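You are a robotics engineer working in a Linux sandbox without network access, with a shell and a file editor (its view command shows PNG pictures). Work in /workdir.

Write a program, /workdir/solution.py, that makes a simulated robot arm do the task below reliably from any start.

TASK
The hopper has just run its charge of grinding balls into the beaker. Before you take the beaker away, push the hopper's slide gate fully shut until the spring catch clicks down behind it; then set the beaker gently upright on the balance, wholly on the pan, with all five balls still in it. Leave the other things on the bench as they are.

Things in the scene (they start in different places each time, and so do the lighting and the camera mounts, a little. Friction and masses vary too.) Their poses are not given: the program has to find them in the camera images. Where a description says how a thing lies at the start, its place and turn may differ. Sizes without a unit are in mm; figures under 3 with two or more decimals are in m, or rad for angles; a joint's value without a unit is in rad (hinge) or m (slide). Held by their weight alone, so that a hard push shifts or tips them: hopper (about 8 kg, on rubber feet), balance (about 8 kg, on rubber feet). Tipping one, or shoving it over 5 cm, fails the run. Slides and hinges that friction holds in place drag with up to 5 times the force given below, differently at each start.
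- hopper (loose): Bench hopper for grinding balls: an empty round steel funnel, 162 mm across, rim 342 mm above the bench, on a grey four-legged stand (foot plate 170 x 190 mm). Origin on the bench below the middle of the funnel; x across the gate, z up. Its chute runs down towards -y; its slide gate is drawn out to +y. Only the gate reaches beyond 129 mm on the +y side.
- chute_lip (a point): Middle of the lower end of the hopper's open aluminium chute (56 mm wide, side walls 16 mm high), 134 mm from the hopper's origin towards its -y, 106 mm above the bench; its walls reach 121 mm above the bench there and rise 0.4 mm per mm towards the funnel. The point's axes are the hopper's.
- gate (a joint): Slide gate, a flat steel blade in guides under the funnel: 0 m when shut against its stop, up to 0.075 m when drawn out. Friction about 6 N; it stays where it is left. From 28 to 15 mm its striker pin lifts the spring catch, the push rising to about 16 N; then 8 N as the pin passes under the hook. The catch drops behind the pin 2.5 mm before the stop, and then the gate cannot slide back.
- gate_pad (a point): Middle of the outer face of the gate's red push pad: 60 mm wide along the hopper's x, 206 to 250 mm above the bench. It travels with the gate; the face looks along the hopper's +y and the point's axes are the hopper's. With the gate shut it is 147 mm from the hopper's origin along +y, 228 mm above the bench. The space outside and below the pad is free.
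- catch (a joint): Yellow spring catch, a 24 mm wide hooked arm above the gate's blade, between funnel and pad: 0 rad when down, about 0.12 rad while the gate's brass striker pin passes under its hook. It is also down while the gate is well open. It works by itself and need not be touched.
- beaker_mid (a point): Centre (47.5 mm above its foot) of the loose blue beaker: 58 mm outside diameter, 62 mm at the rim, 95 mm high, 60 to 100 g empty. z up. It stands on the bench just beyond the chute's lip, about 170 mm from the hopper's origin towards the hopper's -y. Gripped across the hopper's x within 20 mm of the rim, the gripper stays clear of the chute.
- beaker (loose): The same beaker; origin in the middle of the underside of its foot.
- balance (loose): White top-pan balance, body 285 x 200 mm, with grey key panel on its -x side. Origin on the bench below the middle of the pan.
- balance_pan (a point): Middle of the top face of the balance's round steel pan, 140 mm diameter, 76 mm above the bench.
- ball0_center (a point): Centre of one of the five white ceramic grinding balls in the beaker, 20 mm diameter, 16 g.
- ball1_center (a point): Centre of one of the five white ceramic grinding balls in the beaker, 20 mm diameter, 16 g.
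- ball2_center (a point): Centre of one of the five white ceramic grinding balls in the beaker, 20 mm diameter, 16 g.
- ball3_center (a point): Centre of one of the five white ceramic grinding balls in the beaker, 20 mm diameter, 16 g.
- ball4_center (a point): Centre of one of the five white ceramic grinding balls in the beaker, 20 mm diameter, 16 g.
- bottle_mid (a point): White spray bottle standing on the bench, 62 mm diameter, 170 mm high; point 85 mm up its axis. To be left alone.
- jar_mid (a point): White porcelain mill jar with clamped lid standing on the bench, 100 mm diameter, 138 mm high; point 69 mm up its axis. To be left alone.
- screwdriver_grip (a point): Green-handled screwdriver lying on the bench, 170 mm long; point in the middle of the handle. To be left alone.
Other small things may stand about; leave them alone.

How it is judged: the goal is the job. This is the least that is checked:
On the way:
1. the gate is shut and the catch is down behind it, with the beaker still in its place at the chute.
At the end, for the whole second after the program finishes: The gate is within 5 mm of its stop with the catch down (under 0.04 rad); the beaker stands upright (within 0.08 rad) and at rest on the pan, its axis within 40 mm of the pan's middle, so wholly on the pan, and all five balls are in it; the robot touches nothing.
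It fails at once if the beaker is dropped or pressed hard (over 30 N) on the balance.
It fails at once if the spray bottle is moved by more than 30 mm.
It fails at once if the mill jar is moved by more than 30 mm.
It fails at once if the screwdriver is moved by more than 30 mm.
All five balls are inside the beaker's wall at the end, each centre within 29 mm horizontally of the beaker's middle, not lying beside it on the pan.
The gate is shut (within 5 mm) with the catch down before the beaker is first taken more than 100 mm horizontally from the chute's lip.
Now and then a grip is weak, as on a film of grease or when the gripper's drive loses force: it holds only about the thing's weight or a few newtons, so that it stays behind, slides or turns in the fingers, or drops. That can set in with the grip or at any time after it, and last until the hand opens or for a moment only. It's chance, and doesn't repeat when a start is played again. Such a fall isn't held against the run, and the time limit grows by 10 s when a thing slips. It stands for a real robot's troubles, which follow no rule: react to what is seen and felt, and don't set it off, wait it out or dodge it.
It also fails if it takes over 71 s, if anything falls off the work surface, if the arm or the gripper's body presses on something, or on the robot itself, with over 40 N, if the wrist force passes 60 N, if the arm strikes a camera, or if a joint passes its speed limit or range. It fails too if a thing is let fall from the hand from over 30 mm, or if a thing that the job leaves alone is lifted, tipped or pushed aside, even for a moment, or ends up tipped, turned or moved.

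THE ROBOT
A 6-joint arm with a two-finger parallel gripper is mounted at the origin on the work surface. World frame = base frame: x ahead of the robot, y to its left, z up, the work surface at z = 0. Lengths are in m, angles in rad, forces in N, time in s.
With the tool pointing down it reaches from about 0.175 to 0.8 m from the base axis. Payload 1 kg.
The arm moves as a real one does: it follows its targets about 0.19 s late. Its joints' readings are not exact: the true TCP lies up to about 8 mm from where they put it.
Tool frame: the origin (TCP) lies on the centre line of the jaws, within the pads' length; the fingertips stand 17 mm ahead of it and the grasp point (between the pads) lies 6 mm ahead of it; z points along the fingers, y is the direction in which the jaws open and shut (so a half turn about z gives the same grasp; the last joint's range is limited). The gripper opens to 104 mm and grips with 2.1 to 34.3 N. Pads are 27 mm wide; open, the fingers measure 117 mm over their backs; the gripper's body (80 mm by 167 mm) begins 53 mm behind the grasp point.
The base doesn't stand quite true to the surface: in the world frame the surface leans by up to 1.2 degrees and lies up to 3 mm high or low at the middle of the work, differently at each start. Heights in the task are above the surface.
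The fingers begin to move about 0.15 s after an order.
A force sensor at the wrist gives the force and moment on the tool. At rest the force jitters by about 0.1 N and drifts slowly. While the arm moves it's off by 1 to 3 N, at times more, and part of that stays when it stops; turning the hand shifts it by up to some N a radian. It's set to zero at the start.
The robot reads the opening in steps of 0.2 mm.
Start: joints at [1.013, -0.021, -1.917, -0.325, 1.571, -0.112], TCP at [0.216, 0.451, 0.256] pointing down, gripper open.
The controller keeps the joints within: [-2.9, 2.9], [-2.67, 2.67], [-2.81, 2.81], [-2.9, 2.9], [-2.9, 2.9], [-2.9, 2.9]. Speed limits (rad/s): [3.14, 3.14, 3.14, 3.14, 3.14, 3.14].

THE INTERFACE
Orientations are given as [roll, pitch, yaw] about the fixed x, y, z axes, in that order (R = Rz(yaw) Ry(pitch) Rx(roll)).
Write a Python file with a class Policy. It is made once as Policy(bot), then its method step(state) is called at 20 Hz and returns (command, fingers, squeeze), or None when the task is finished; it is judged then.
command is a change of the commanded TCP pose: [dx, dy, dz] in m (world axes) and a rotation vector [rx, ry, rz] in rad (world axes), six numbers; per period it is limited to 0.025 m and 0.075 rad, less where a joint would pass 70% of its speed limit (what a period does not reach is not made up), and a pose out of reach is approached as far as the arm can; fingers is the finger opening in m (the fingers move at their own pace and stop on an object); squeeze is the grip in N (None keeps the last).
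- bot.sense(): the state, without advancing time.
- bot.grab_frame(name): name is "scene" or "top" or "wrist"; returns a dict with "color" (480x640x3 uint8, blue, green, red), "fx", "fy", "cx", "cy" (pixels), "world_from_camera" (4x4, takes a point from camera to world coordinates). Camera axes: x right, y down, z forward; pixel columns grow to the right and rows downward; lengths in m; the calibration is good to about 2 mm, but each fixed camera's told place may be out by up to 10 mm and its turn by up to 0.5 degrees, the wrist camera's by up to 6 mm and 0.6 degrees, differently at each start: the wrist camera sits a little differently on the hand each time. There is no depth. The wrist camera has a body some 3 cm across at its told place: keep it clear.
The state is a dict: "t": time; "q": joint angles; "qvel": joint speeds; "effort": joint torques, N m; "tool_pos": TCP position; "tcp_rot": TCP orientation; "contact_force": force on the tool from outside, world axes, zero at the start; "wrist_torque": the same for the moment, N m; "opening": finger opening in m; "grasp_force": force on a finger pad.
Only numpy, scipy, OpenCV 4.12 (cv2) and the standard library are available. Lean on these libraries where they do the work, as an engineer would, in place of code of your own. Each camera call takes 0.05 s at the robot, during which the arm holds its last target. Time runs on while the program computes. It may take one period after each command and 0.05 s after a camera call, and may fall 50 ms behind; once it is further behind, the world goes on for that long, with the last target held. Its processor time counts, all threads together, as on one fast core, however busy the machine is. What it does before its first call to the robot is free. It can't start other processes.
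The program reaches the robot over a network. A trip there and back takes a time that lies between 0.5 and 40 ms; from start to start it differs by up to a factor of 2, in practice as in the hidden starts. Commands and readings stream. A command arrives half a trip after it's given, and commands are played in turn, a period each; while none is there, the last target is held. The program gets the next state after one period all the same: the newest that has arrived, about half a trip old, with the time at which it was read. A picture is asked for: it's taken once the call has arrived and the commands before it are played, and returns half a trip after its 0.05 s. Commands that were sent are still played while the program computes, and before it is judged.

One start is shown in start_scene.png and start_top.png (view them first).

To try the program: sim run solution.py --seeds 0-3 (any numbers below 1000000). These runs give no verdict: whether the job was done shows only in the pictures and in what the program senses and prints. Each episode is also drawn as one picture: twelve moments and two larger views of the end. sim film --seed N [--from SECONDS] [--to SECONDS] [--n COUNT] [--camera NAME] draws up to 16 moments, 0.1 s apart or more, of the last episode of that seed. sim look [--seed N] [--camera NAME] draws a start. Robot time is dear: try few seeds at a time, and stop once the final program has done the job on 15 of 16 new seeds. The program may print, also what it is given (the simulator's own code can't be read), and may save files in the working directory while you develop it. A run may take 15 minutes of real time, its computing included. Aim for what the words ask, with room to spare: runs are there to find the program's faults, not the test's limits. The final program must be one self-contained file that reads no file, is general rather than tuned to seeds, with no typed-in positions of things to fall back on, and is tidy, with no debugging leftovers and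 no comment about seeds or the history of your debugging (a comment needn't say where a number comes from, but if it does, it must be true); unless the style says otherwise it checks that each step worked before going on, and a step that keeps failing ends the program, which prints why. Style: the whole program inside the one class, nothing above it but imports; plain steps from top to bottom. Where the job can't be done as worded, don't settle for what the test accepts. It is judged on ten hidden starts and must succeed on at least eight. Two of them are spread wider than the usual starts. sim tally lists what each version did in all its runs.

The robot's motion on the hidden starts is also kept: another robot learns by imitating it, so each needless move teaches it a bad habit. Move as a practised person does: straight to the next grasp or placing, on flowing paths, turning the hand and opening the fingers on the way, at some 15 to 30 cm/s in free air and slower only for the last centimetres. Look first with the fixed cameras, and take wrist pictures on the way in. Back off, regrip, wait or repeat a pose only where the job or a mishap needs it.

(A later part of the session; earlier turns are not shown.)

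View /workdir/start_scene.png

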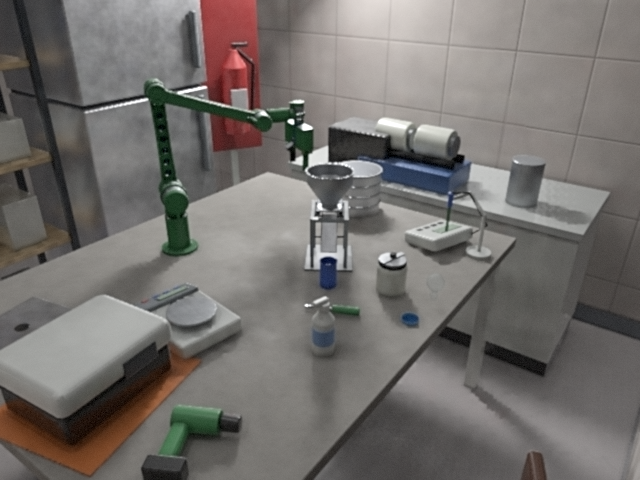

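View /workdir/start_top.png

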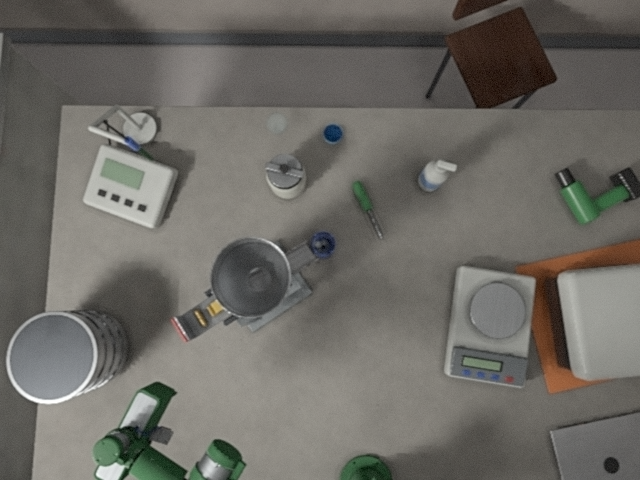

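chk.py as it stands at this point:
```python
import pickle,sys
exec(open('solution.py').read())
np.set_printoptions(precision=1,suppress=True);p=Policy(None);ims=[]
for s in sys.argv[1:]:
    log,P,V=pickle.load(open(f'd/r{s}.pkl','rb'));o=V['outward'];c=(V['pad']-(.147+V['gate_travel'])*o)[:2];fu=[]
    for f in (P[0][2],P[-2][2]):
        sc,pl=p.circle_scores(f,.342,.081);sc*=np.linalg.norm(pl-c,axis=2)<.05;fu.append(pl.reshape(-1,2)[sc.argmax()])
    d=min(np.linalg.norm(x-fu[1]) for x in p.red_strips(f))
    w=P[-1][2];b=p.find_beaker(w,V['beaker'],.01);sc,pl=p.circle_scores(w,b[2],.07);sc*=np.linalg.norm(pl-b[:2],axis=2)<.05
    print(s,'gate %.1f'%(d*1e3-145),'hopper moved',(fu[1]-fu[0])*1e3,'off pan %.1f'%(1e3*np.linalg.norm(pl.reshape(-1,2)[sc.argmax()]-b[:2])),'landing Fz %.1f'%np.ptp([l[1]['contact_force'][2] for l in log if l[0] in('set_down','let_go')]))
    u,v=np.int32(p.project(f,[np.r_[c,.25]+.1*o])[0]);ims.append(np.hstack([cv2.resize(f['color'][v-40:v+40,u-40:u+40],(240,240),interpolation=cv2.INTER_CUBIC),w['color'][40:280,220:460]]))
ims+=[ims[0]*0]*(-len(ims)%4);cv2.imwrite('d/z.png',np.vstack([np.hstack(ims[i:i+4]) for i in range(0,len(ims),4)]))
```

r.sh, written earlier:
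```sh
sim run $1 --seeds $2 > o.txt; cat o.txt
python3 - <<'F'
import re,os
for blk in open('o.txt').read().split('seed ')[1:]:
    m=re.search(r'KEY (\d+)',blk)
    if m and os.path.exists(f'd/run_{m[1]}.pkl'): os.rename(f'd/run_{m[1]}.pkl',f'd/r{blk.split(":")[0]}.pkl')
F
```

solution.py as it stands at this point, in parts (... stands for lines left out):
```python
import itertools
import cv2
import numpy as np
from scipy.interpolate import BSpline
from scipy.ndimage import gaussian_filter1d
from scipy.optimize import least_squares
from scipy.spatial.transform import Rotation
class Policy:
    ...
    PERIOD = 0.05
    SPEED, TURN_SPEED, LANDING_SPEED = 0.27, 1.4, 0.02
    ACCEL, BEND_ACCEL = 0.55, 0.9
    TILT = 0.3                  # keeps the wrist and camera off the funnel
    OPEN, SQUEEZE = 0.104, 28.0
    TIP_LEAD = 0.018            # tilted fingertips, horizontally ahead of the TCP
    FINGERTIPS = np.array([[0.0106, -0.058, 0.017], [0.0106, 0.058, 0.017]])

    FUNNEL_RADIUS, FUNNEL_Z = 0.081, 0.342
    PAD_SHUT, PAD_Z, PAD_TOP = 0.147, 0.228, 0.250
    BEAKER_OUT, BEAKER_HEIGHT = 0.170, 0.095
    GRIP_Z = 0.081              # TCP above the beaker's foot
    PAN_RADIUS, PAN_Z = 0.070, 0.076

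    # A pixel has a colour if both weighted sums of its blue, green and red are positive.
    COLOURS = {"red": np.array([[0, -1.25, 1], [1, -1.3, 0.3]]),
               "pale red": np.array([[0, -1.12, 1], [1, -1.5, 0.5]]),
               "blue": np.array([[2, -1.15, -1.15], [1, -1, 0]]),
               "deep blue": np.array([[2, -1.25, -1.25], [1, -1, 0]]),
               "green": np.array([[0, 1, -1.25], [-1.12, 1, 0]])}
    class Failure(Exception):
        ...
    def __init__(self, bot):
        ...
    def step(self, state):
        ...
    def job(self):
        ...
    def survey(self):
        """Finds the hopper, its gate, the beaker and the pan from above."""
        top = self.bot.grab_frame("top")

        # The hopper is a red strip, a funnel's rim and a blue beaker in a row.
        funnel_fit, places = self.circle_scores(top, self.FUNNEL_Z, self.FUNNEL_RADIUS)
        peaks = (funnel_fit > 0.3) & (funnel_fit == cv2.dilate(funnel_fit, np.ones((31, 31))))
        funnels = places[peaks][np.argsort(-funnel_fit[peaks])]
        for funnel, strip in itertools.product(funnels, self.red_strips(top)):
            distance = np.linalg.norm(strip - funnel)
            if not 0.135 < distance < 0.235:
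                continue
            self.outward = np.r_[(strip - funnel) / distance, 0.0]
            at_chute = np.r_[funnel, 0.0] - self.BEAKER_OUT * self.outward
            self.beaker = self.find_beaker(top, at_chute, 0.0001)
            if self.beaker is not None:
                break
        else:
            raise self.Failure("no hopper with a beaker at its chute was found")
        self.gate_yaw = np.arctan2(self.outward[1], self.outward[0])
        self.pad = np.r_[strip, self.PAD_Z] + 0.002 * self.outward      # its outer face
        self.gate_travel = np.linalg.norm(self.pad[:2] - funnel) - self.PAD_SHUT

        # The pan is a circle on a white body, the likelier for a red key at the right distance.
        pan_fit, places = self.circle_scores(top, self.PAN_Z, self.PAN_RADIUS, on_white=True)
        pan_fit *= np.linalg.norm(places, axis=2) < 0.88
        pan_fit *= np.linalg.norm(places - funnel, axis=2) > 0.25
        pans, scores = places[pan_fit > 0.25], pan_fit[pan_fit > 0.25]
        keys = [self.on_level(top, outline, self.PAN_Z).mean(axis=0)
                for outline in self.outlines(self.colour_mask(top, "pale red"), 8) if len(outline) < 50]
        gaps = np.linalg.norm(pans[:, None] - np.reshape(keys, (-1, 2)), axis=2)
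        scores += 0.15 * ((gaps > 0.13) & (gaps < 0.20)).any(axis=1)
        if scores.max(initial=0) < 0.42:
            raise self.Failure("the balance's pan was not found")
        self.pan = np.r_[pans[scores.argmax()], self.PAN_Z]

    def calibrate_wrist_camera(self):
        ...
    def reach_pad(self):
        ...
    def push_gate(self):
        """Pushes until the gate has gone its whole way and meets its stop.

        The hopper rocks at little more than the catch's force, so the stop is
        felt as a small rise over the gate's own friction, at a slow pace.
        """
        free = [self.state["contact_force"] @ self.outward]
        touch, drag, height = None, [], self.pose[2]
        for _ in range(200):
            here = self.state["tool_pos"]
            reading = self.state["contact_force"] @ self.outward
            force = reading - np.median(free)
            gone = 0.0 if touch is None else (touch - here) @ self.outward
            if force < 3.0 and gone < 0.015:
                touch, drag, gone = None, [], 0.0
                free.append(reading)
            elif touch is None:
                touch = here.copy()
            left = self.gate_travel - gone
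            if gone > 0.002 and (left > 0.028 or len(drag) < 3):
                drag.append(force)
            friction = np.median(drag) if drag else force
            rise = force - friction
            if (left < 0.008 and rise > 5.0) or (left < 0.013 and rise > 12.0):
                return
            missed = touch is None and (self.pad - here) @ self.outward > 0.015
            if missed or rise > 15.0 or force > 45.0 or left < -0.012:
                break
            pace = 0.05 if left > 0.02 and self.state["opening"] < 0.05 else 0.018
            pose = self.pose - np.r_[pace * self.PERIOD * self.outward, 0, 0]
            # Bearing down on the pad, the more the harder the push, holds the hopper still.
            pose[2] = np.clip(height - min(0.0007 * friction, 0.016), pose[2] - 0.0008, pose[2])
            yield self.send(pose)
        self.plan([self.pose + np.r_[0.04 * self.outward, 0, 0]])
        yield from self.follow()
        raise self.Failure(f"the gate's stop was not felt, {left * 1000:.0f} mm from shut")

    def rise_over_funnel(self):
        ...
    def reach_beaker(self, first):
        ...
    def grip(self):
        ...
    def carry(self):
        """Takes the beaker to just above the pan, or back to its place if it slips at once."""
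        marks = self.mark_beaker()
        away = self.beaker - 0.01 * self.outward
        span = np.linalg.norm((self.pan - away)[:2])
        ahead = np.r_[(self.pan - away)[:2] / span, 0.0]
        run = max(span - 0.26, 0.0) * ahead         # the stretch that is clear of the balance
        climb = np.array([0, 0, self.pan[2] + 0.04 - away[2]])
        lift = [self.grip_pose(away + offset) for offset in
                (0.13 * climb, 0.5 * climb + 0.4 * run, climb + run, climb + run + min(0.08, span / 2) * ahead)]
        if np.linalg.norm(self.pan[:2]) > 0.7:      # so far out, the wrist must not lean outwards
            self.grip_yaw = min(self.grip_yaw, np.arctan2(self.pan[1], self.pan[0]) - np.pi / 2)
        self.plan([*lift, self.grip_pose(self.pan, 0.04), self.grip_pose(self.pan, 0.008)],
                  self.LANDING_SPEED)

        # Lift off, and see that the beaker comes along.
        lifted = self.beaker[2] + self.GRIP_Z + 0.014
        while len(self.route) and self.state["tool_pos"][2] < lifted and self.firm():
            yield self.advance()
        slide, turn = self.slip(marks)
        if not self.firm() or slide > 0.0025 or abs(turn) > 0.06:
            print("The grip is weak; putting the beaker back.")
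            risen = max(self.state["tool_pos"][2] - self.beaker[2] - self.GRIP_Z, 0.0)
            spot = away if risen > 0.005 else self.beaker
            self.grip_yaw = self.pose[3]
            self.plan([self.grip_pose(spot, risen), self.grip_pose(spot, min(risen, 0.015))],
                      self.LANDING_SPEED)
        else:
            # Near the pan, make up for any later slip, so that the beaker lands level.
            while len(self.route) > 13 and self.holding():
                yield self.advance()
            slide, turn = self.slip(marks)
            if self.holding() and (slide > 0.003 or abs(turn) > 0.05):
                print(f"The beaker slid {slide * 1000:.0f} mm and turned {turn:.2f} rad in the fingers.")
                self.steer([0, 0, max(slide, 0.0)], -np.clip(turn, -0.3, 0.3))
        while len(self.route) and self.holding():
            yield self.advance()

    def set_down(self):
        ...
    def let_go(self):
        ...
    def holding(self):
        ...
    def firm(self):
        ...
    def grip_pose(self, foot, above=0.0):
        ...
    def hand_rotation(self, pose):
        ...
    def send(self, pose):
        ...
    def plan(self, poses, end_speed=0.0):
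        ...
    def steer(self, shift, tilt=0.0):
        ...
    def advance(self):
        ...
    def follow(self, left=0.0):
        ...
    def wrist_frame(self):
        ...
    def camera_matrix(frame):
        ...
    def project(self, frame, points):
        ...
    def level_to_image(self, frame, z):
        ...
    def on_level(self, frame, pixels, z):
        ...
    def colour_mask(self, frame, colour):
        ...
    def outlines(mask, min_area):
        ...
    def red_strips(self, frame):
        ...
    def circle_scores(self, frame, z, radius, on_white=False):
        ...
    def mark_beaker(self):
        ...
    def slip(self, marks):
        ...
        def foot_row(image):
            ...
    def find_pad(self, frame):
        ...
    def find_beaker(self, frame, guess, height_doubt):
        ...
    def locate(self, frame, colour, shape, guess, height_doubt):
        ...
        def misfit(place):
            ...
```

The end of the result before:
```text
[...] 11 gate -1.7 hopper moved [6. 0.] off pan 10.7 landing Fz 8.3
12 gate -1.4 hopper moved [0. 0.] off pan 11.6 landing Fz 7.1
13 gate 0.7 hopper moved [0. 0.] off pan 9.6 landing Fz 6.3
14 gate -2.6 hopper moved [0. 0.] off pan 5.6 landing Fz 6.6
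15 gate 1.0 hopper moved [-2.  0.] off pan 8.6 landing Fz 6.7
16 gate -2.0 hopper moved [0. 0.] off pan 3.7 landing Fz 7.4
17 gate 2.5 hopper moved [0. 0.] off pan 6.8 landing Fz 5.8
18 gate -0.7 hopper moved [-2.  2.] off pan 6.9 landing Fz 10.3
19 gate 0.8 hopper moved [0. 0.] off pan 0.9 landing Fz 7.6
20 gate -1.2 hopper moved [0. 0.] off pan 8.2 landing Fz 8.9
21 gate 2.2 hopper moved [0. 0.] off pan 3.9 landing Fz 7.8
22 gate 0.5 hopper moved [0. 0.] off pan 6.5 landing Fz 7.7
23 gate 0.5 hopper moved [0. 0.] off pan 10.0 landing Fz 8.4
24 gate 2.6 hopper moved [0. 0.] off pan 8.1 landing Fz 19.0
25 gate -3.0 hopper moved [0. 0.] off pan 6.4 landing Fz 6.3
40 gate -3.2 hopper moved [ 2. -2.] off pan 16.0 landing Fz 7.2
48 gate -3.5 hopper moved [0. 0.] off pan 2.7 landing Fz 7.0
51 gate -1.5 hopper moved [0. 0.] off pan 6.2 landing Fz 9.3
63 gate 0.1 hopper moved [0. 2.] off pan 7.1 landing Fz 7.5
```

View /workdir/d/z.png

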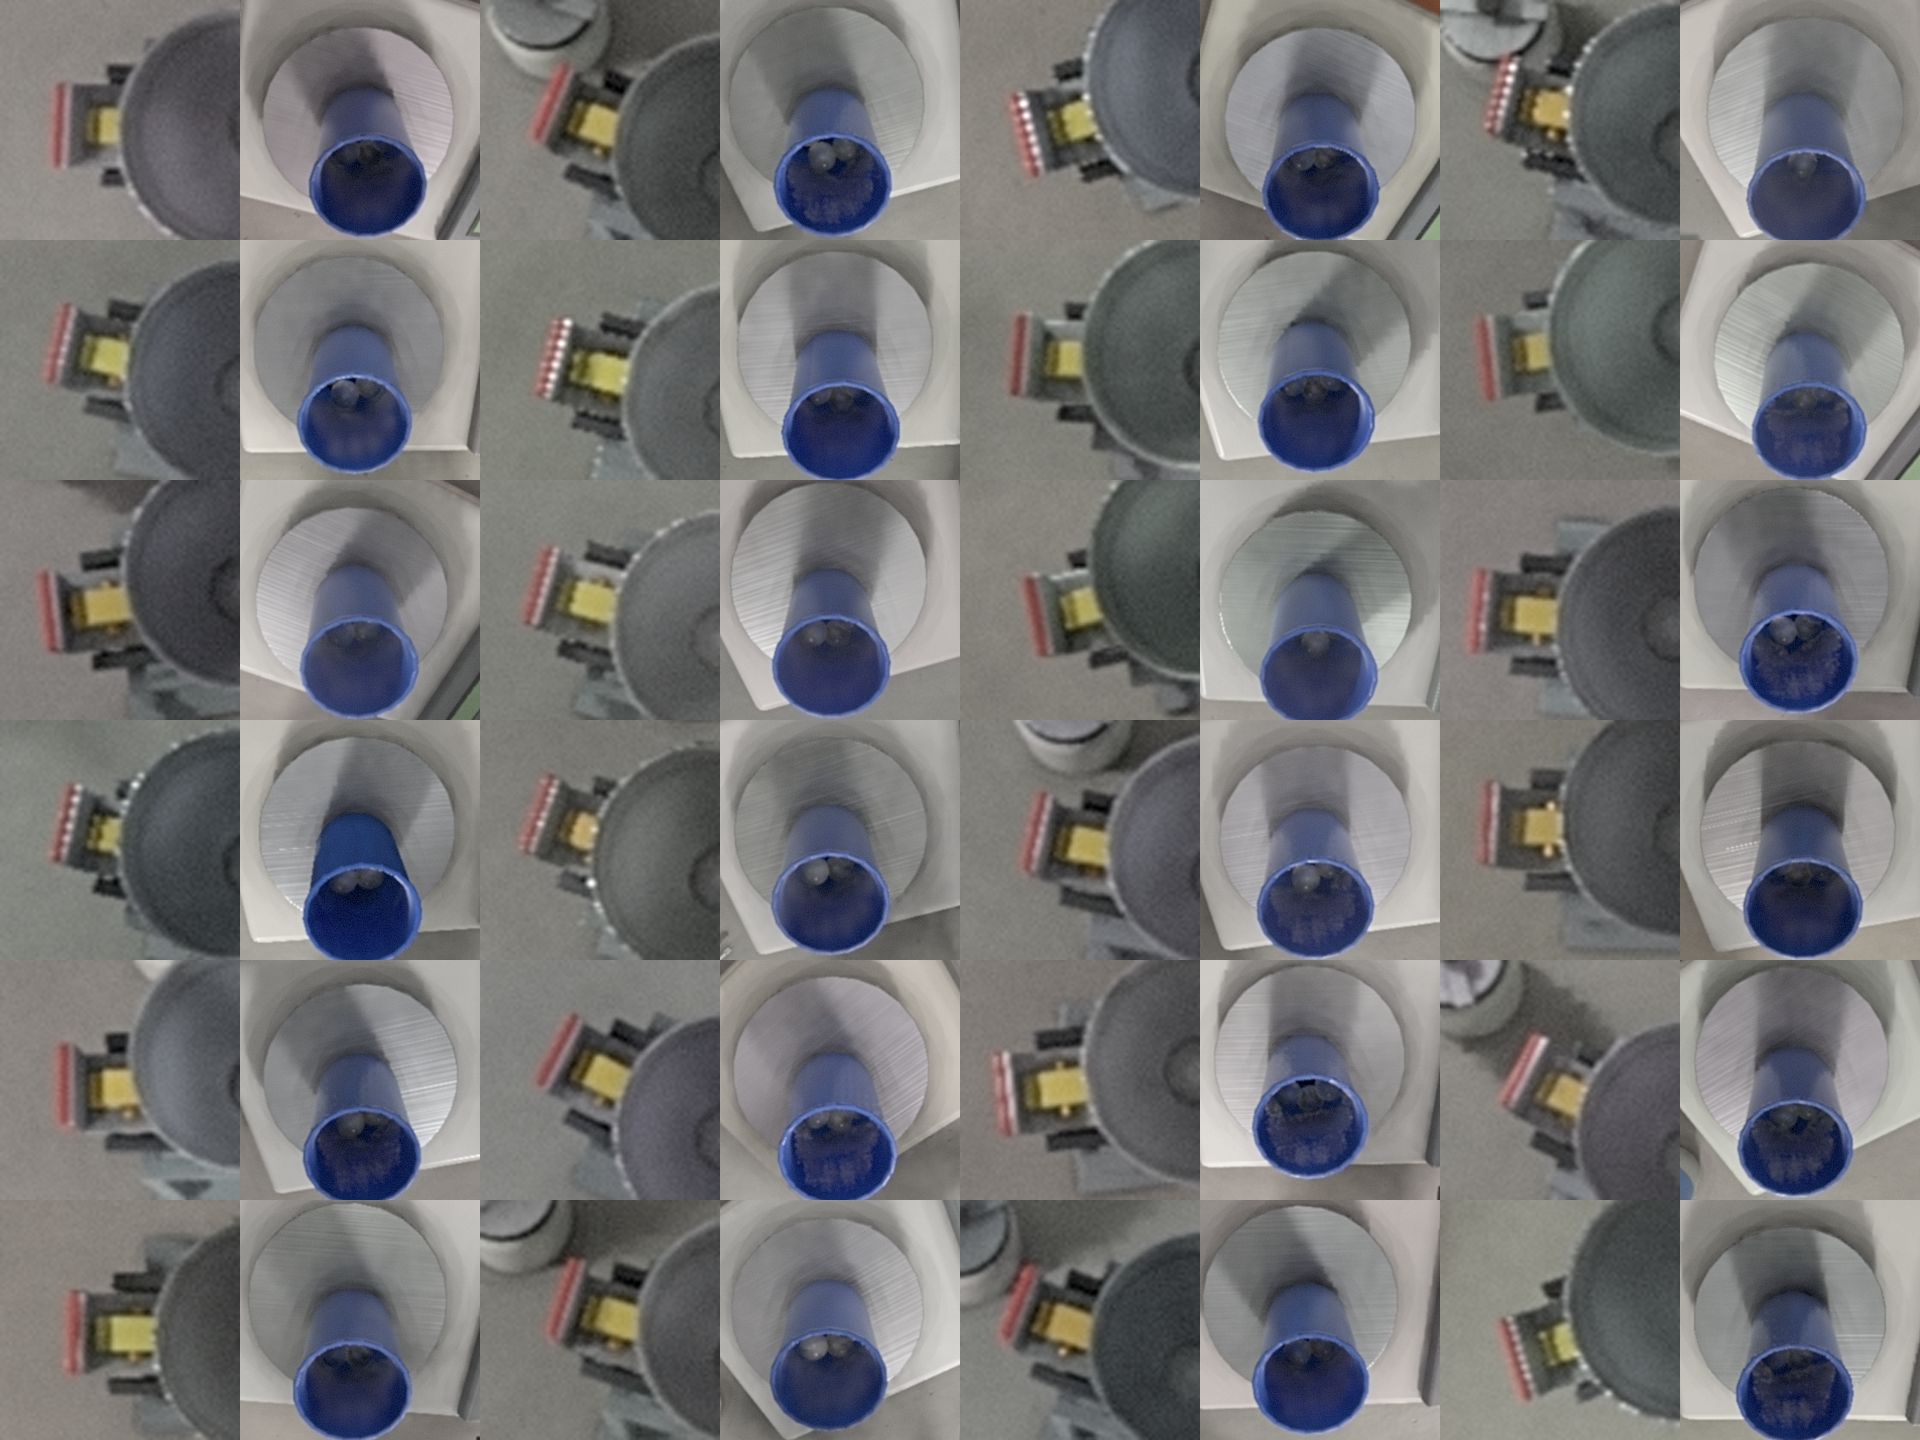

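```bash
cd /workdir; python3 - <<'E'
s=open('solution.py').read()
def cut(a,b,new):
    global s
    i=s.index(a);j=s.index(b,i);s=s[:i]+new+s[j:]
def rep(a,b):
    global s
    assert s.count(a)==1,a
    s=s.replace(a,b)
rep('touch, drag, height = None, [], self.pose[2]','touch, drag, progress, height = None, [], [0.0, 0.0], self.pose[2]')
rep('''            if (left < 0.008 and rise > 5.0) or (left < 0.013 and rise > 12.0):
''','''            progress.append(gone)
            stalled = gone - progress[-3] < 0.0007
            if left < 0.012 and rise > (5.0 if stalled else 12.0):
''')
rep('left < -0.012','left < -0.016')
rep('''felt as a small rise over the gate's own friction, at a slow pace.''','''felt at a slow pace, as a stall with a small rise over the gate's friction.''')
cut('            risen = max','        else:\n            # Near','''            halt = self.pose.copy()
            halt[2] = min(halt[2], self.state["tool_pos"][2] + 0.008)
            self.route = np.tile(halt, (5, 1))
''')
rep('''or back to its place if it slips at once."""''','''or halts if it slips on lifting."""''')
open('solution.py','w').write(s)
import pickle
exec(s);p=Policy(None)
for r,sg in ((.081,0),(.081,1.5),(.079,0),(.079,1.5),(.080,1)):
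  G=[];M=[];S=[]
  for k in list(range(6,26))+[40,48,51,63]:
    log,P,V=pickle.load(open(f'd/r{k}.pkl','rb'));o=V['outward'];c=(V['pad']-(.147+V['gate_travel'])*o)[:2];fu=[]
    for f in (P[0][2],P[-2][2]):
        sc,pl=p.circle_scores(f,.342,r)
        if sg: sc=cv2.GaussianBlur(sc,(0,0),sg)
        sc*=np.linalg.norm(pl-c,axis=2)<.05;fu.append(pl.reshape(-1,2)[sc.argmax()]);S.append(sc.max())
    G.append(min(np.linalg.norm(x-fu[1]) for x in p.red_strips(f))*1e3-145);M.append(np.linalg.norm(fu[1]-fu[0])*1e3)
  print(r,sg,np.round([min(G),max(G),np.std(G),max(M),min(S)],2))
E
```

```text
0.081 0 [-3.48  2.63  1.8   6.    0.54]
0.081 1.5 [-3.78  2.63  1.83  2.83  0.47]
0.079 0 [-4.41  4.2   2.2   2.83  0.68]
0.079 1.5 [-4.    2.47  1.98  2.    0.56]
0.08 1 [-3.48  2.63  1.87  4.47  0.54]
```

```bash
cd /workdir; python3 - <<'E'
s=open('solution.py').read()
s=s.replace('FUNNEL_RADIUS, FUNNEL_Z = 0.081, 0.342','FUNNEL_RADIUS, FUNNEL_Z = 0.079, 0.342      # between the rim\'s inner and outer edges')
s=s.replace('        peaks = (funnel_fit','        funnel_fit = cv2.GaussianBlur(funnel_fit, (0, 0), 1.5)\n        peaks = (funnel_fit')
open('solution.py','w').write(s)
E
python3 off.py | head -3; (cat solution.py wrap.py inj.py; echo 'A,B=3,11') > dev_i.py; bash r.sh dev_i.py 24 | tail -n +5;  python3 chk.py 24; cat solution.py
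```

```text
x y psi travel panx pany panscore second funnelscore camerr dist
[  0.41   0.02  -0.47  40.09   0.37  -0.36   0.46   0.27   0.52  -5.25  -3.5  161.99]
[  0.63   0.27   0.42  67.21   0.65  -0.17   0.8    0.41   0.82   4.61   7.22 178.15]
     1.48 reach_pad red [466.2 271.7 231.5] d [ 2.9 -9.6  3.5] (array([0.7, 1.3]), 140, 10) 36ms
     4.44 pushed, travel 64.3 left 1.9 friction 12.0 touch 13.5
     7.29 reach_beaker blue [523.9 -99.4  -4.8] d [ 3.9 -9.9 -4.8] (array([0.5, 1. ]), 119, 11) 32ms
     7.66 reach_beaker blue [523.7 -98.9  -6.6] d [-0.2  0.5 -1.7] (array([0.4, 0.9]), 110, 4) 20ms
     8.93 slip 0.8 -0.00
    The grip is weak; putting the beaker back.
     10.54 let_go blue [526.8 -99.2  -7. ] d [ -0.3   7.1 -19.2] (array([0.4, 1. ]), 126, 10) 40ms
    The beaker is not on the pan; taking it again.
     10.96 reach_beaker blue [526.7 -99.2  -7.1] d [-0.1  0.  -0.1] (array([0.4, 1. ]), 122, 3) 24ms
     12.38 slip -0.0 0.00
     13.15 slip 0.0 0.00
     15.77 let_go blue [ 582.9 -307.1   63.3] d [-0.3 -1.1 -6.3] (array([0.7, 1.7]), 134, 10) 48ms
    Done: the gate is latched and the beaker stands on the pan.
    KEY 200416
seed 24 drawn, picture: /workdir/pics/film_101_24.png
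1 run
24 gate 2.5 hopper moved [0. 0.] off pan 7.8 landing Fz 9.8
import itertools

import cv2
import numpy as np
from scipy.interpolate import BSpline
from scipy.ndimage import gaussian_filter1d
from scipy.optimize import least_squares
from scipy.spatial.transform import Rotation


class Policy:
    """Shuts the hopper's gate, then moves the beaker to the balance's pan.

    The job is a generator (see `job`) that yields one command per period.
    A pose is [x, y, z, yaw, tilt]: yaw is the bearing of the hand's camera
    side, and tilt leans the wrist towards that side.
    """

    PERIOD = 0.05
    SPEED, TURN_SPEED, LANDING_SPEED = 0.27, 1.4, 0.02
    ACCEL, BEND_ACCEL = 0.55, 0.9
    TILT = 0.3                  # keeps the wrist and camera off the funnel
    OPEN, SQUEEZE = 0.104, 28.0
    TIP_LEAD = 0.018            # tilted fingertips, horizontally ahead of the TCP
    FINGERTIPS = np.array([[0.0106, -0.058, 0.017], [0.0106, 0.058, 0.017]])

    FUNNEL_RADIUS, FUNNEL_Z = 0.079, 0.342      # between the rim's inner and outer edges
    PAD_SHUT, PAD_Z, PAD_TOP = 0.147, 0.228, 0.250
    BEAKER_OUT, BEAKER_HEIGHT = 0.170, 0.095
    GRIP_Z = 0.081              # TCP above the beaker's foot
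    PAN_RADIUS, PAN_Z = 0.070, 0.076

    # A pixel has a colour if both weighted sums of its blue, green and red are positive.
    COLOURS = {"red": np.array([[0, -1.25, 1], [1, -1.3, 0.3]]),
               "pale red": np.array([[0, -1.12, 1], [1, -1.5, 0.5]]),
               "blue": np.array([[2, -1.15, -1.15], [1, -1, 0]]),
               "deep blue": np.array([[2, -1.25, -1.25], [1, -1, 0]]),
               "green": np.array([[0, 1, -1.25], [-1.12, 1, 0]])}

    class Failure(Exception):
        """A step could not be done; the message says why."""

    def __init__(self, bot):
        cv2.setNumThreads(1)
        self.bot = bot
        self.fingers = self.OPEN
        self.route = np.empty((0, 5))
        self.camera_error = np.zeros(3)
        self.steps = self.job()

    def step(self, state):
        self.state = state
        try:
            return next(self.steps, None)
        except self.Failure as why:
            print(f"Stopped: {why}")
            return None

    # ------------------------------------------------------------ the job

    def job(self):
        self.pose = np.r_[self.state["tool_pos"], self.state["tcp_rot"][2], 0.0]
        self.rot = self.hand_rotation(self.pose)
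        self.survey()
        self.calibrate_wrist_camera()
        yield from self.reach_pad()
        yield from self.push_gate()
        yield from self.rise_over_funnel()
        for attempt in range(4):
            if (yield from self.reach_beaker(attempt == 0)) and (yield from self.grip()):
                yield from self.carry()
                yield from self.set_down()
            yield from self.let_go()
            if np.linalg.norm(self.beaker - self.pan) < 0.03:
                print("Done: the gate is latched and the beaker stands on the pan.")
                return
            print("The beaker is not on the pan; taking it again.")
            self.plan([self.grip_pose(self.beaker, 0.07), self.grip_pose(self.beaker)])
        raise self.Failure("the beaker keeps slipping from the grip")

    def survey(self):
        """Finds the hopper, its gate, the beaker and the pan from above."""
        top = self.bot.grab_frame("top")

        # The hopper is a red strip, a funnel's rim and a blue beaker in a row.
        funnel_fit, places = self.circle_scores(top, self.FUNNEL_Z, self.FUNNEL_RADIUS)
        funnel_fit = cv2.GaussianBlur(funnel_fit, (0, 0), 1.5)
        peaks = (funnel_fit > 0.3) & (funnel_fit == cv2.dilate(funnel_fit, np.ones((31, 31))))
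        funnels = places[peaks][np.argsort(-funnel_fit[peaks])]
        for funnel, strip in itertools.product(funnels, self.red_strips(top)):
            distance = np.linalg.norm(strip - funnel)
            if not 0.135 < distance < 0.235:
                continue
            self.outward = np.r_[(strip - funnel) / distance, 0.0]
            at_chute = np.r_[funnel, 0.0] - self.BEAKER_OUT * self.outward
            self.beaker = self.find_beaker(top, at_chute, 0.0001)
            if self.beaker is not None:
                break
        else:
            raise self.Failure("no hopper with a beaker at its chute was found")
        self.gate_yaw = np.arctan2(self.outward[1], self.outward[0])
        self.pad = np.r_[strip, self.PAD_Z] + 0.002 * self.outward      # its outer face
        self.gate_travel = np.linalg.norm(self.pad[:2] - funnel) - self.PAD_SHUT

        # The pan is a circle on a white body, the likelier for a red key at the right distance.
        pan_fit, places = self.circle_scores(top, self.PAN_Z, self.PAN_RADIUS, on_white=True)
        pan_fit *= np.linalg.norm(places, axis=2) < 0.88
        pan_fit *= np.linalg.norm(places - funnel, axis=2) > 0.25
        pans, scores = places[pan_fit > 0.25], pan_fit[pan_fit > 0.25]
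        keys = [self.on_level(top, outline, self.PAN_Z).mean(axis=0)
                for outline in self.outlines(self.colour_mask(top, "pale red"), 8) if len(outline) < 50]
        gaps = np.linalg.norm(pans[:, None] - np.reshape(keys, (-1, 2)), axis=2)
        scores += 0.15 * ((gaps > 0.13) & (gaps < 0.20)).any(axis=1)
        if scores.max(initial=0) < 0.42:
            raise self.Failure("the balance's pan was not found")
        self.pan = np.r_[pans[scores.argmax()], self.PAN_Z]

    def calibrate_wrist_camera(self):
        """Measures the camera's mounting error on the open fingertips."""
        frame = self.bot.grab_frame("wrist")
        hand = self.colour_mask(frame, "green")
        tool = Rotation.from_euler("xyz", self.state["tcp_rot"])
        tips = self.state["tool_pos"] + tool.apply(self.FINGERTIPS)
        misses = []
        for expected in self.project(frame, tips):
            u, v = np.int32(expected) - 35
            seen = np.argwhere(hand[v:v + 70, u:u + 70])[:, ::-1] + (u, v)
            if len(seen):
                misses.append(expected - seen[seen[:, 1] < seen[:, 1].min() + 3].mean(axis=0))
        if len(misses) == 2 and np.abs(misses).max() < 30:
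            camera = frame["world_from_camera"]
            depth = (tips[0] - camera[:3, 3]) @ camera[:3, 2]
            self.camera_error[:2] = np.mean(misses, axis=0) * depth / frame["fx"]

    def reach_pad(self):
        """Swings down in front of the gate's pad, looking at it before the fingers shut."""
        across = np.cross([0, 0, 1], self.outward)
        aside = np.clip(0.5 * (self.pose[:3] - self.pad) @ across, -0.15, 0.15)
        front = self.pad + (self.TIP_LEAD + 0.02) * self.outward + [0, 0, 0.012]
        lookout = front + 0.018 * self.outward + [0, 0, 0.07]
        self.plan([np.r_[point, self.gate_yaw, self.TILT]
                   for point in (lookout + aside * across + 0.01 * self.outward, lookout, front)],
                  end_speed=0.04)
        for left in (0.05, 0.03):
            yield from self.follow(left)
            seen = self.find_pad(self.wrist_frame())
            if seen is not None:
                self.steer(seen - self.pad)
                self.pad = seen
                break
        else:
            print("The wrist camera did not see the pad; aiming by the top camera.")
        self.fingers = 0.0
        yield from self.follow()

    def push_gate(self):
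        """Pushes until the gate has gone its whole way and meets its stop.

        The hopper rocks at little more than the catch's force, so the stop is
        felt at a slow pace, as a stall with a small rise over the gate's friction.
        """
        free = [self.state["contact_force"] @ self.outward]
        touch, drag, progress, height = None, [], [0.0, 0.0], self.pose[2]
        for _ in range(200):
            here = self.state["tool_pos"]
            reading = self.state["contact_force"] @ self.outward
            force = reading - np.median(free)
            gone = 0.0 if touch is None else (touch - here) @ self.outward
            if force < 3.0 and gone < 0.015:
                touch, drag, gone = None, [], 0.0
                free.append(reading)
            elif touch is None:
                touch = here.copy()
            left = self.gate_travel - gone
            if gone > 0.002 and (left > 0.028 or len(drag) < 3):
                drag.append(force)
            friction = np.median(drag) if drag else force
            rise = force - friction
            progress.append(gone)
            stalled = gone - progress[-3] < 0.0007
            if left < 0.012 and rise > (5.0 if stalled else 12.0):
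                return
            missed = touch is None and (self.pad - here) @ self.outward > 0.015
            if missed or rise > 15.0 or force > 45.0 or left < -0.016:
                break
            pace = 0.05 if left > 0.02 and self.state["opening"] < 0.05 else 0.018
            pose = self.pose - np.r_[pace * self.PERIOD * self.outward, 0, 0]
            # Bearing down on the pad, the more the harder the push, holds the hopper still.
            pose[2] = np.clip(height - min(0.0007 * friction, 0.016), pose[2] - 0.0008, pose[2])
            yield self.send(pose)
        self.plan([self.pose + np.r_[0.04 * self.outward, 0, 0]])
        yield from self.follow()
        raise self.Failure(f"the gate's stop was not felt, {left * 1000:.0f} mm from shut")

    def rise_over_funnel(self):
        """Sets out on one arch from the pad to the beaker, turning the hand half round."""
        origin = self.pad - (self.PAD_SHUT + self.gate_travel) * self.outward
        arch = [(0.205, 0.24, 0.0, 1.0), (0.17, 0.40, 0.22, 0.6), (0.0, 0.40, 0.5, 0.0),
                (-0.20, 0.40, 0.82, 0.6), (-0.19, 0.24, 1.0, 1.0)]
        self.grip_yaw = self.gate_yaw - np.pi
        self.plan([np.r_[(origin + out * self.outward)[:2], z,
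                         self.gate_yaw - turn * np.pi, lean * self.TILT]
                   for out, z, turn, lean in arch]
                  + [self.grip_pose(self.beaker, 0.06), self.grip_pose(self.beaker)])
        while self.pose[2] < self.FUNNEL_Z + 0.04:
            yield self.advance()
        self.fingers = self.OPEN

    def reach_beaker(self, first):
        """Follows the planned way down, aiming by the wrist camera; false on a bump."""
        found = not first
        for left in (0.15, 0.06) if first else (0.06,):
            yield from self.follow(left)
            seen = self.find_beaker(self.wrist_frame(), self.beaker, 0.005)
            if seen is not None:
                if first:       # the top camera's error at the beaker holds for the pan too
                    self.pan += seen - self.beaker
                self.steer(seen - self.beaker)
                self.beaker, found = seen, True
        if not found:
            raise self.Failure("the beaker is not to be seen below the hand")
        unloaded = self.state["contact_force"][2]
        while len(self.route):
            if self.state["contact_force"][2] > unloaded + 10.0:
                print("The hand met something on its way to the beaker.")
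                return False
            yield self.advance()
        return True

    def grip(self):
        """Shuts the fingers; true once they have come to rest on the beaker."""
        self.fingers = 0.0
        for _ in range(30):
            before = self.state["opening"]
            yield self.send(self.pose)
            if self.holding() and before - self.state["opening"] < 0.0005:
                return True
        print("The fingers did not close on the beaker.")
        return False

    def carry(self):
        """Takes the beaker to just above the pan, or halts if it slips on lifting."""
        marks = self.mark_beaker()
        away = self.beaker - 0.01 * self.outward
        span = np.linalg.norm((self.pan - away)[:2])
        ahead = np.r_[(self.pan - away)[:2] / span, 0.0]
        run = max(span - 0.26, 0.0) * ahead         # the stretch that is clear of the balance
        climb = np.array([0, 0, self.pan[2] + 0.04 - away[2]])
        lift = [self.grip_pose(away + offset) for offset in
                (0.13 * climb, 0.5 * climb + 0.4 * run, climb + run, climb + run + min(0.08, span / 2) * ahead)]
        if np.linalg.norm(self.pan[:2]) > 0.7:      # so far out, the wrist must not lean outwards
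            self.grip_yaw = min(self.grip_yaw, np.arctan2(self.pan[1], self.pan[0]) - np.pi / 2)
        self.plan([*lift, self.grip_pose(self.pan, 0.04), self.grip_pose(self.pan, 0.008)],
                  self.LANDING_SPEED)

        # Lift off, and see that the beaker comes along.
        lifted = self.beaker[2] + self.GRIP_Z + 0.014
        while len(self.route) and self.state["tool_pos"][2] < lifted and self.firm():
            yield self.advance()
        slide, turn = self.slip(marks)
        if not self.firm() or slide > 0.0025 or abs(turn) > 0.06:
            print("The grip is weak; putting the beaker back.")
            halt = self.pose.copy()
            halt[2] = min(halt[2], self.state["tool_pos"][2] + 0.008)
            self.route = np.tile(halt, (5, 1))
        else:
            # Near the pan, make up for any later slip, so that the beaker lands level.
            while len(self.route) > 13 and self.holding():
                yield self.advance()
            slide, turn = self.slip(marks)
            if self.holding() and (slide > 0.003 or abs(turn) > 0.05):
                print(f"The beaker slid {slide * 1000:.0f} mm and turned {turn:.2f} rad in the fingers.")
                self.steer([0, 0, max(slide, 0.0)], -np.clip(turn, -0.3, 0.3))
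        while len(self.route) and self.holding():
            yield self.advance()

    def set_down(self):
        """Lowers the beaker slowly until it is felt to stand."""
        forces, pressed = [], 0
        for _ in range(100):
            if not self.holding():
                print("The beaker has slipped out of the fingers.")
                return
            forces.append(self.state["contact_force"][2])
            height = self.state["tool_pos"][2]
            yield self.send(self.pose - [0, 0, self.LANDING_SPEED * self.PERIOD, 0, 0])
            rise = self.state["contact_force"][2] - np.median(forces)
            pressed = pressed + 1 if rise > 2.5 else 0
            stalled = height - self.state["tool_pos"][2] < 0.0005
            if (pressed and stalled) or pressed > 5 or rise > 8.0:
                yield self.send(self.pose + [0, 0, 0.004, 0, 0])    # takes back the arm's lag
                return
        raise self.Failure("nothing was felt under the beaker")

    def let_go(self):
        """Opens the hand, rises clear and looks where the beaker stands."""
        below = self.state["tool_pos"] - [0, 0, self.GRIP_Z]
        self.fingers = self.OPEN
        for _ in range(20):
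            if self.state["opening"] > 0.07:
                break
            yield self.send(self.pose)
        for rise in (0.08, 0.14):
            self.plan([np.r_[below[:2], min(below[2], self.pan[2]) + self.GRIP_Z + rise, self.pose[3:]]])
            yield from self.follow()
            frame = self.wrist_frame()
            for guess in (below, np.r_[below[:2], self.pan[2] - self.PAN_Z], self.beaker, self.pan):
                seen = self.find_beaker(frame, guess, 0.03)
                if seen is not None and -self.PAN_Z - 0.02 < seen[2] - self.pan[2] < 0.02:
                    self.beaker, self.grip_yaw = seen, self.pose[3]
                    return
        raise self.Failure("the beaker is not seen standing upright")

    # ------------------------------------------------------------- motion

    def holding(self):
        return 0.054 < self.state["opening"] < 0.068

    def firm(self):
        return self.holding() and self.state["grasp_force"] > 0.3 * self.SQUEEZE

    def grip_pose(self, foot, above=0.0):
        return np.r_[foot + [0, 0, self.GRIP_Z + above], self.grip_yaw, self.TILT]

    def hand_rotation(self, pose):
        """The hand's orientation, leaning to the base where the arm is near full stretch."""
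        rot = Rotation.from_euler("xyz", [np.pi, pose[4], pose[3]])
        up_hand = rot.apply([0, 0, -1])
        wrist = pose[:3] + 0.192 * up_hand
        tangent = np.r_[-wrist[1], wrist[0], 0] / np.linalg.norm(wrist[:2])
        link = np.cross(tangent, up_hand)
        stretch = np.linalg.norm(wrist - 0.16 * link / np.linalg.norm(link) - [0, 0, 0.21])
        lean = np.clip(4 * (stretch - 0.655), 0, 0.5)
        lean *= np.clip((pose[2] - 0.20) / 0.02, 0, 1)      # none at the heights of the carry
        return Rotation.from_rotvec(-lean * tangent) * rot

    def send(self, pose):
        """The command that moves the target to `pose`, within one period's limits."""
        move = pose[:3] - self.pose[:3]
        turn = (self.hand_rotation(pose) * self.rot.inv()).as_rotvec()
        move /= max(1.0, np.linalg.norm(move) / 0.024)
        turn /= max(1.0, np.linalg.norm(turn) / 0.074)
        self.pose = np.r_[self.pose[:3] + move, pose[3:]]
        self.rot = Rotation.from_rotvec(turn) * self.rot
        return np.r_[move, turn], self.fingers, self.SQUEEZE

    def plan(self, poses, end_speed=0.0):
        """Lays a smooth route, one pose a period, that rounds the corners at `poses`."""
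        points = np.array([self.pose, *poses])
        degree = min(2, len(poses))
        knots = np.pad(np.linspace(0, 1, len(points) - degree + 1), degree, "edge")
        path = BSpline(knots, points, degree)(np.linspace(0, 1, 200))
        legs = np.diff(path, axis=0)
        lengths = np.maximum(np.linalg.norm(legs[:, :3], axis=1),
                             np.linalg.norm(legs[:, 3:], axis=1) * self.SPEED / self.TURN_SPEED) + 1e-9
        along = np.cumsum(lengths) - lengths / 2
        bend = np.linalg.norm(np.gradient(legs[:, :3] / lengths[:, None], axis=0), axis=1) / lengths
        # Squared speeds allowed in the bends and at both ends, and ramps between them.
        caps = np.r_[0, self.BEND_ACCEL / np.clip(bend, 1, 400), end_speed ** 2]
        ramps = 2 * self.ACCEL * np.abs(along[:, None] - np.r_[0, along, lengths.sum()])
        speeds = np.clip(np.sqrt((caps + ramps).min(axis=1)), 0.005, self.SPEED)
        times = np.r_[0, np.cumsum(lengths / speeds)]
        ticks = np.linspace(0, times[-1], int(times[-1] / self.PERIOD) + 2)[1:]
        self.route = np.column_stack([np.interp(ticks, times, axis) for axis in path.T])

    def steer(self, shift, tilt=0.0):
        """Bends the rest of the route so that its end moves by `shift` and `tilt`."""
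        change = np.r_[shift, 0.0, tilt]
        if len(self.route) < 3:
            self.plan([np.vstack([self.pose, self.route])[-1] + change])
        else:
            share = np.minimum(1, np.linspace(0, 1.4, len(self.route) + 1)[1:])
            self.route = self.route + np.outer(share, change)

    def advance(self):
        pose, self.route = self.route[0], self.route[1:]
        return self.send(pose)

    def follow(self, left=0.0):
        """Follows the route until only the distance `left` of it remains."""
        while len(self.route):
            if np.linalg.norm(np.diff(self.route[:, :3], axis=0), axis=1).sum() < left:
                return
            yield self.advance()

    # ------------------------------------------------------------- vision

    def wrist_frame(self):
        """A corrected wrist picture; the route makes up the period that it takes."""
        frame = self.bot.grab_frame("wrist")
        if len(self.route) > 4:
            self.route = np.vstack([self.route[:2].mean(axis=0), self.route[2:]])
        camera = np.array(frame["world_from_camera"])
        camera[:3, 3] += camera[:3, :3] @ self.camera_error
        return dict(frame, world_from_camera=camera)

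    @staticmethod
    def camera_matrix(frame):
        lens = np.array([[frame["fx"], 0, frame["cx"]], [0, frame["fy"], frame["cy"]], [0, 0, 1]])
        return lens @ np.linalg.inv(frame["world_from_camera"])[:3]

    def project(self, frame, points):
        return cv2.perspectiveTransform(np.float64(points)[None], self.camera_matrix(frame))[0]

    def level_to_image(self, frame, z):
        """The homography from world x, y at height `z` to pixels."""
        return self.camera_matrix(frame) @ np.array([[1, 0, 0], [0, 1, 0], [0, 0, z], [0, 0, 1]])

    def on_level(self, frame, pixels, z):
        to_level = np.linalg.inv(self.level_to_image(frame, z))
        return cv2.perspectiveTransform(np.float64(pixels)[None], to_level)[0]

    def colour_mask(self, frame, colour):
        """Pixels of a colour, with the light's tint measured on the grey bench."""
        image = cv2.GaussianBlur(frame["color"], (5, 5), 0.7)
        bench = image[:280:8, ::8].reshape(-1, 3) + 8.0
        weights = self.COLOURS[colour] / np.median(bench / bench[:, 1:2], axis=0)
        excess = cv2.transform(image, np.c_[weights, 8 * weights.sum(axis=1)])
        return cv2.inRange(excess, (1, 1), (255, 255))

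    @staticmethod
    def outlines(mask, min_area):
        mask = cv2.morphologyEx(mask, cv2.MORPH_CLOSE, np.ones((5, 5)))
        found, _ = cv2.findContours(mask, cv2.RETR_EXTERNAL, cv2.CHAIN_APPROX_NONE)
        return [outline[:, 0] for outline in found if cv2.contourArea(outline) > min_area]

    def red_strips(self, frame):
        """The middles of red patches shaped like the top edge of the gate's pad."""
        for colour in ("pale red", "red"):
            for outline in self.outlines(self.colour_mask(frame, colour), 15):
                millimetres = np.float32(1000 * self.on_level(frame, outline, self.PAD_TOP))
                middle, size, _ = cv2.minAreaRect(millimetres)
                if 35 < max(size) < 80 and min(size) < 28:
                    yield np.array(middle) / 1000

    def circle_scores(self, frame, z, radius, on_white=False):
        """How well a level circle fits the picture's edges (0 to 1) on a grid of centres."""
        cell = 0.002
        xs, ys = np.arange(0.0, 1.0, cell), np.arange(-0.85, 0.85, cell)
        grid = self.level_to_image(frame, z) @ [[cell, 0, xs[0]], [0, cell, ys[0]], [0, 0, 1]]
        grey = np.float32(cv2.cvtColor(frame["color"], cv2.COLOR_BGR2GRAY))
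        grey = cv2.warpPerspective(grey, grid, (len(xs), len(ys)), borderMode=cv2.BORDER_REPLICATE,
                                   flags=cv2.INTER_LINEAR | cv2.WARP_INVERSE_MAP)
        grey = cv2.GaussianBlur(grey, (0, 0), 0.8)
        gx, gy = cv2.Sobel(grey, -1, 1, 0), cv2.Sobel(grey, -1, 0, 1)
        power = gx * gx + gy * gy + 12.0 ** 2
        half = int(radius / cell) + 14
        y, x = np.mgrid[-half:half + 1, -half:half + 1]
        outside, angle = np.hypot(x, y) - radius / cell, np.arctan2(y, x)
        ring = np.exp(-0.5 * (outside / 0.8) ** 2)
        ring /= ring.sum()
        score = (cv2.filter2D((gx * gx - gy * gy) / power, -1, ring * np.cos(2 * angle))
                 + cv2.filter2D(2 * gx * gy / power, -1, ring * np.sin(2 * angle)))
        if on_white:
            band = np.float32((outside > 6) & (outside < 13))
            white = np.float32(grey > 1.1 * np.median(grey[::4, ::4]))
            score *= 0.6 + 0.4 * cv2.filter2D(white, -1, band / band.sum())
        return score, np.dstack(np.meshgrid(xs, ys))

    def mark_beaker(self):
        """Notes how the near rim and the near foot of the beaker just gripped look."""
        frame = self.wrist_frame()
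        near = np.array([np.cos(self.pose[3]), np.sin(self.pose[3]), 0.0])
        points = self.beaker + 0.03 * near + [[0, 0, self.BEAKER_HEIGHT], [0, 0, 0]]
        pivot = self.state["tool_pos"]
        swing = Rotation.from_rotvec(0.15 * np.cross([0, 0, 1], near))
        pixels, slid, turned = (self.project(frame, moved) for moved in
                                (points, points - [0, 0, 0.01], pivot + swing.apply(points - pivot)))
        rows_per_slip = np.c_[(slid - pixels)[:, 1] / 0.01, (turned - pixels)[:, 1] / 0.15]
        return frame["color"], np.clip(np.int32(pixels), 60, 420), rows_per_slip

    def slip(self, marks):
        """How far the beaker has slid down and turned in the fingers since it was marked."""
        before, ((u, v), (foot_u, foot_v)), rows_per_slip = marks
        now = self.wrist_frame()["color"]

        def foot_row(image):
            band = image[foot_v - 45:foot_v + 55, foot_u - 10:foot_u + 10].mean(axis=1) + 8
            return gaussian_filter1d(band[:, 0] / band.sum(axis=1), 1.5, order=1).argmax()

        foot = foot_row(now) - foot_row(before)
        match = cv2.matchTemplate(now[v - 48:v + 38, u - 50:u + 50],
                                  before[v - 20:v + 20, u - 45:u + 45], cv2.TM_CCOEFF_NORMED)
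        _, quality, _, (_, row) = cv2.minMaxLoc(match)
        if quality < 0.6:       # glare hides the rim; the foot alone still shows a turn
            return 0.0, foot / rows_per_slip[1, 1]
        return np.linalg.solve(rows_per_slip, [row - 28, foot])

    def find_pad(self, frame):
        box = [[x, y, z] for x in (0, -0.003) for y in (-0.03, 0.03) for z in (-0.022, 0.022)]
        shape = [Rotation.from_euler("z", self.gate_yaw).apply(box)]
        place, misfit = self.locate(frame, "red", shape, self.pad, 0.002)
        return place if misfit < 2.5 else None

    def find_beaker(self, frame, guess, height_doubt):
        """The foot of the upright beaker near `guess`, or None."""
        angles = np.linspace(0, 2 * np.pi, 24, endpoint=False)
        foot, wall, rim = (np.c_[r * np.cos(angles), r * np.sin(angles), np.full(24, z)]
                           for r, z in ((0.029, 0.002), (0.029, 0.094), (0.031, 0.094)))
        # The deeper blue leaves out the beaker's reflections in steel.
        for colour, allowed in (("blue", 1.8), ("deep blue", 3.0)):
            place, misfit = self.locate(frame, colour, [np.r_[foot, wall], rim], guess, height_doubt)
            if misfit < allowed:
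                return place
        return None

    def locate(self, frame, colour, shape, guess, height_doubt):
        """Fits a shape of convex parts to a coloured outline near `guess`.

        Returns the shape's place and its median misfit in pixels.
        """
        expected = self.project(frame, np.vstack(shape) + guess)
        near = np.zeros(frame["color"].shape[:2], np.uint8)
        cv2.fillConvexPoly(near, cv2.convexHull(np.int32(expected)), 1)
        count, labels = cv2.connectedComponents(self.colour_mask(frame, colour))
        overlap = np.bincount(labels[near > 0], minlength=count + 1)[1:]
        patch = np.uint8(np.r_[False, overlap > max(20, 0.2 * overlap.max())])[labels]
        outline = np.vstack([np.empty((0, 2), int), *self.outlines(patch, 20)])
        hand = cv2.erode(self.colour_mask(frame, "green"), np.ones((3, 3)))
        hidden = cv2.dilate(hand, np.ones((21, 21)), borderValue=1)
        outline = outline[hidden[outline[:, 1], outline[:, 0]] == 0]
        if len(outline) < 40:
            return guess, np.inf
        outline = outline[::1 + len(outline) // 150]

        def misfit(place):
            distances = []
            for part in shape:
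                corners = self.project(frame, part + place)
                hull = corners[cv2.convexHull(np.float32(corners), returnPoints=False)[:, 0]]
                normals = (np.roll(hull, -1, axis=0) - hull)[:, ::-1] * [1, -1]
                normals /= np.linalg.norm(normals, axis=1, keepdims=True)
                distances.append((outline @ normals.T - (hull * normals).sum(axis=1)).max(axis=1))
            # Outline pixels lie half a pixel inside the true edge.
            return np.r_[np.min(distances, axis=0) + 0.5,
                         (place - guess) / [0.03, 0.03, height_doubt]]

        fit = least_squares(misfit, guess, loss="soft_l1", x_scale=0.01, ftol=1e-3, max_nfev=25)
        return fit.x, np.median(np.abs(fit.fun))
```

```bash
cd /workdir; python3 - <<'E'
s=open('solution.py').read()
def rep(a,b):
    global s
    assert s.count(a)==1,a
    s=s.replace(a,b)
rep('        arch = [(0.205','        # Distance out from the hopper\'s origin, height, share of the turn, share of the tilt.\n        arch = [(0.205')
rep('0.192 * up_hand','self.HAND_LENGTH * up_hand')
rep('        stretch = np.linalg.norm(wrist - 0.16 * link / np.linalg.norm(link) - [0, 0, 0.21])','        forearm_end = wrist - self.WRIST_LINK * link / np.linalg.norm(link)\n        stretch = np.linalg.norm(forearm_end - [0, 0, self.SHOULDER_Z])')
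rep('0.058, 0.017]])\n','0.058, 0.017]])    # open, tool frame\n    HAND_LENGTH, WRIST_LINK, SHOULDER_Z = 0.192, 0.16, 0.21\n')
rep('''        lift = [self.grip_pose(away + offset) for offset in
                (0.13 * climb, 0.5 * climb + 0.4 * run, climb + run, climb + run + min(0.08, span / 2) * ahead)]
''','''        crest = climb + run
        lift = [self.grip_pose(away + offset) for offset in
                (0.13 * climb, 0.5 * climb + 0.4 * run, crest, crest + min(0.08, span / 2) * ahead)]
''')
open('solution.py','w').write(s)
E
sim run solution.py --seeds 1000-1007 | tee f1.txt | grep -v printed | sed 's/(forces.*limit)//'
```

```text
seed 1000: ran (13.72 s, 0.06 s of it while the program computed)
  peaks : {'wrist_N': 20.99, 'joint_speed': 0.36}
    Done: the gate is latched and the beaker stands on the pan.
seed 1001: ran (13.77 s, 0.07 s of it while the program computed)
  peaks : {'wrist_N': 14.29, 'joint_speed': 0.35}
    Done: the gate is latched and the beaker stands on the pan.
seed 1002: ran (13.52 s, 0.12 s of it while the program computed)
  peaks : {'wrist_N': 16.35, 'joint_speed': 0.31}
    Done: the gate is latched and the beaker stands on the pan.
seed 1003: ran (14.31 s, 0.2 s of it while the program computed)
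  peaks : {'wrist_N': 20.75, 'joint_speed': 0.35}
    Done: the gate is latched and the beaker stands on the pan.
seed 1004: ran (13.48 s, 0.16 s of it while the program computed)
  peaks : {'wrist_N': 20.73, 'joint_speed': 0.34}
    Done: the gate is latched and the beaker stands on the pan.
seed 1005: ran (14.38 s)
  peaks : {'wrist_N': 18.58, 'joint_speed': 0.35}
    Done: the gate is latched and the beaker stands on the pan.
seed 1006: ran (13.78 s, 0.07 s of it while the program computed)
  peaks : {'wrist_N': 21.51, 'joint_speed': 0.34}
    Done: the gate is latched and the beaker stands on the pan.
seed 1007: ran (13.95 s, 0.1 s of it while the program computed)
  peaks : {'wrist_N': 21.43, 'joint_speed': 0.42}
    Done: the gate is latched and the beaker stands on the pan.
seed 1000 drawn, picture: /workdir/pics/film_109_1000.png
seed 1001 drawn, picture: /workdir/pics/film_109_1001.png
seed 1002 drawn, picture: /workdir/pics/film_109_1002.png
seed 1003 drawn, picture: /workdir/pics/film_109_1003.png
seed 1004 drawn, picture: /workdir/pics/film_109_1004.png
seed 1005 drawn, picture: /workdir/pics/film_109_1005.png
seed 1006 drawn, picture: /workdir/pics/film_109_1006.png
seed 1007 drawn, picture: /workdir/pics/film_109_1007.png
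8 run
```

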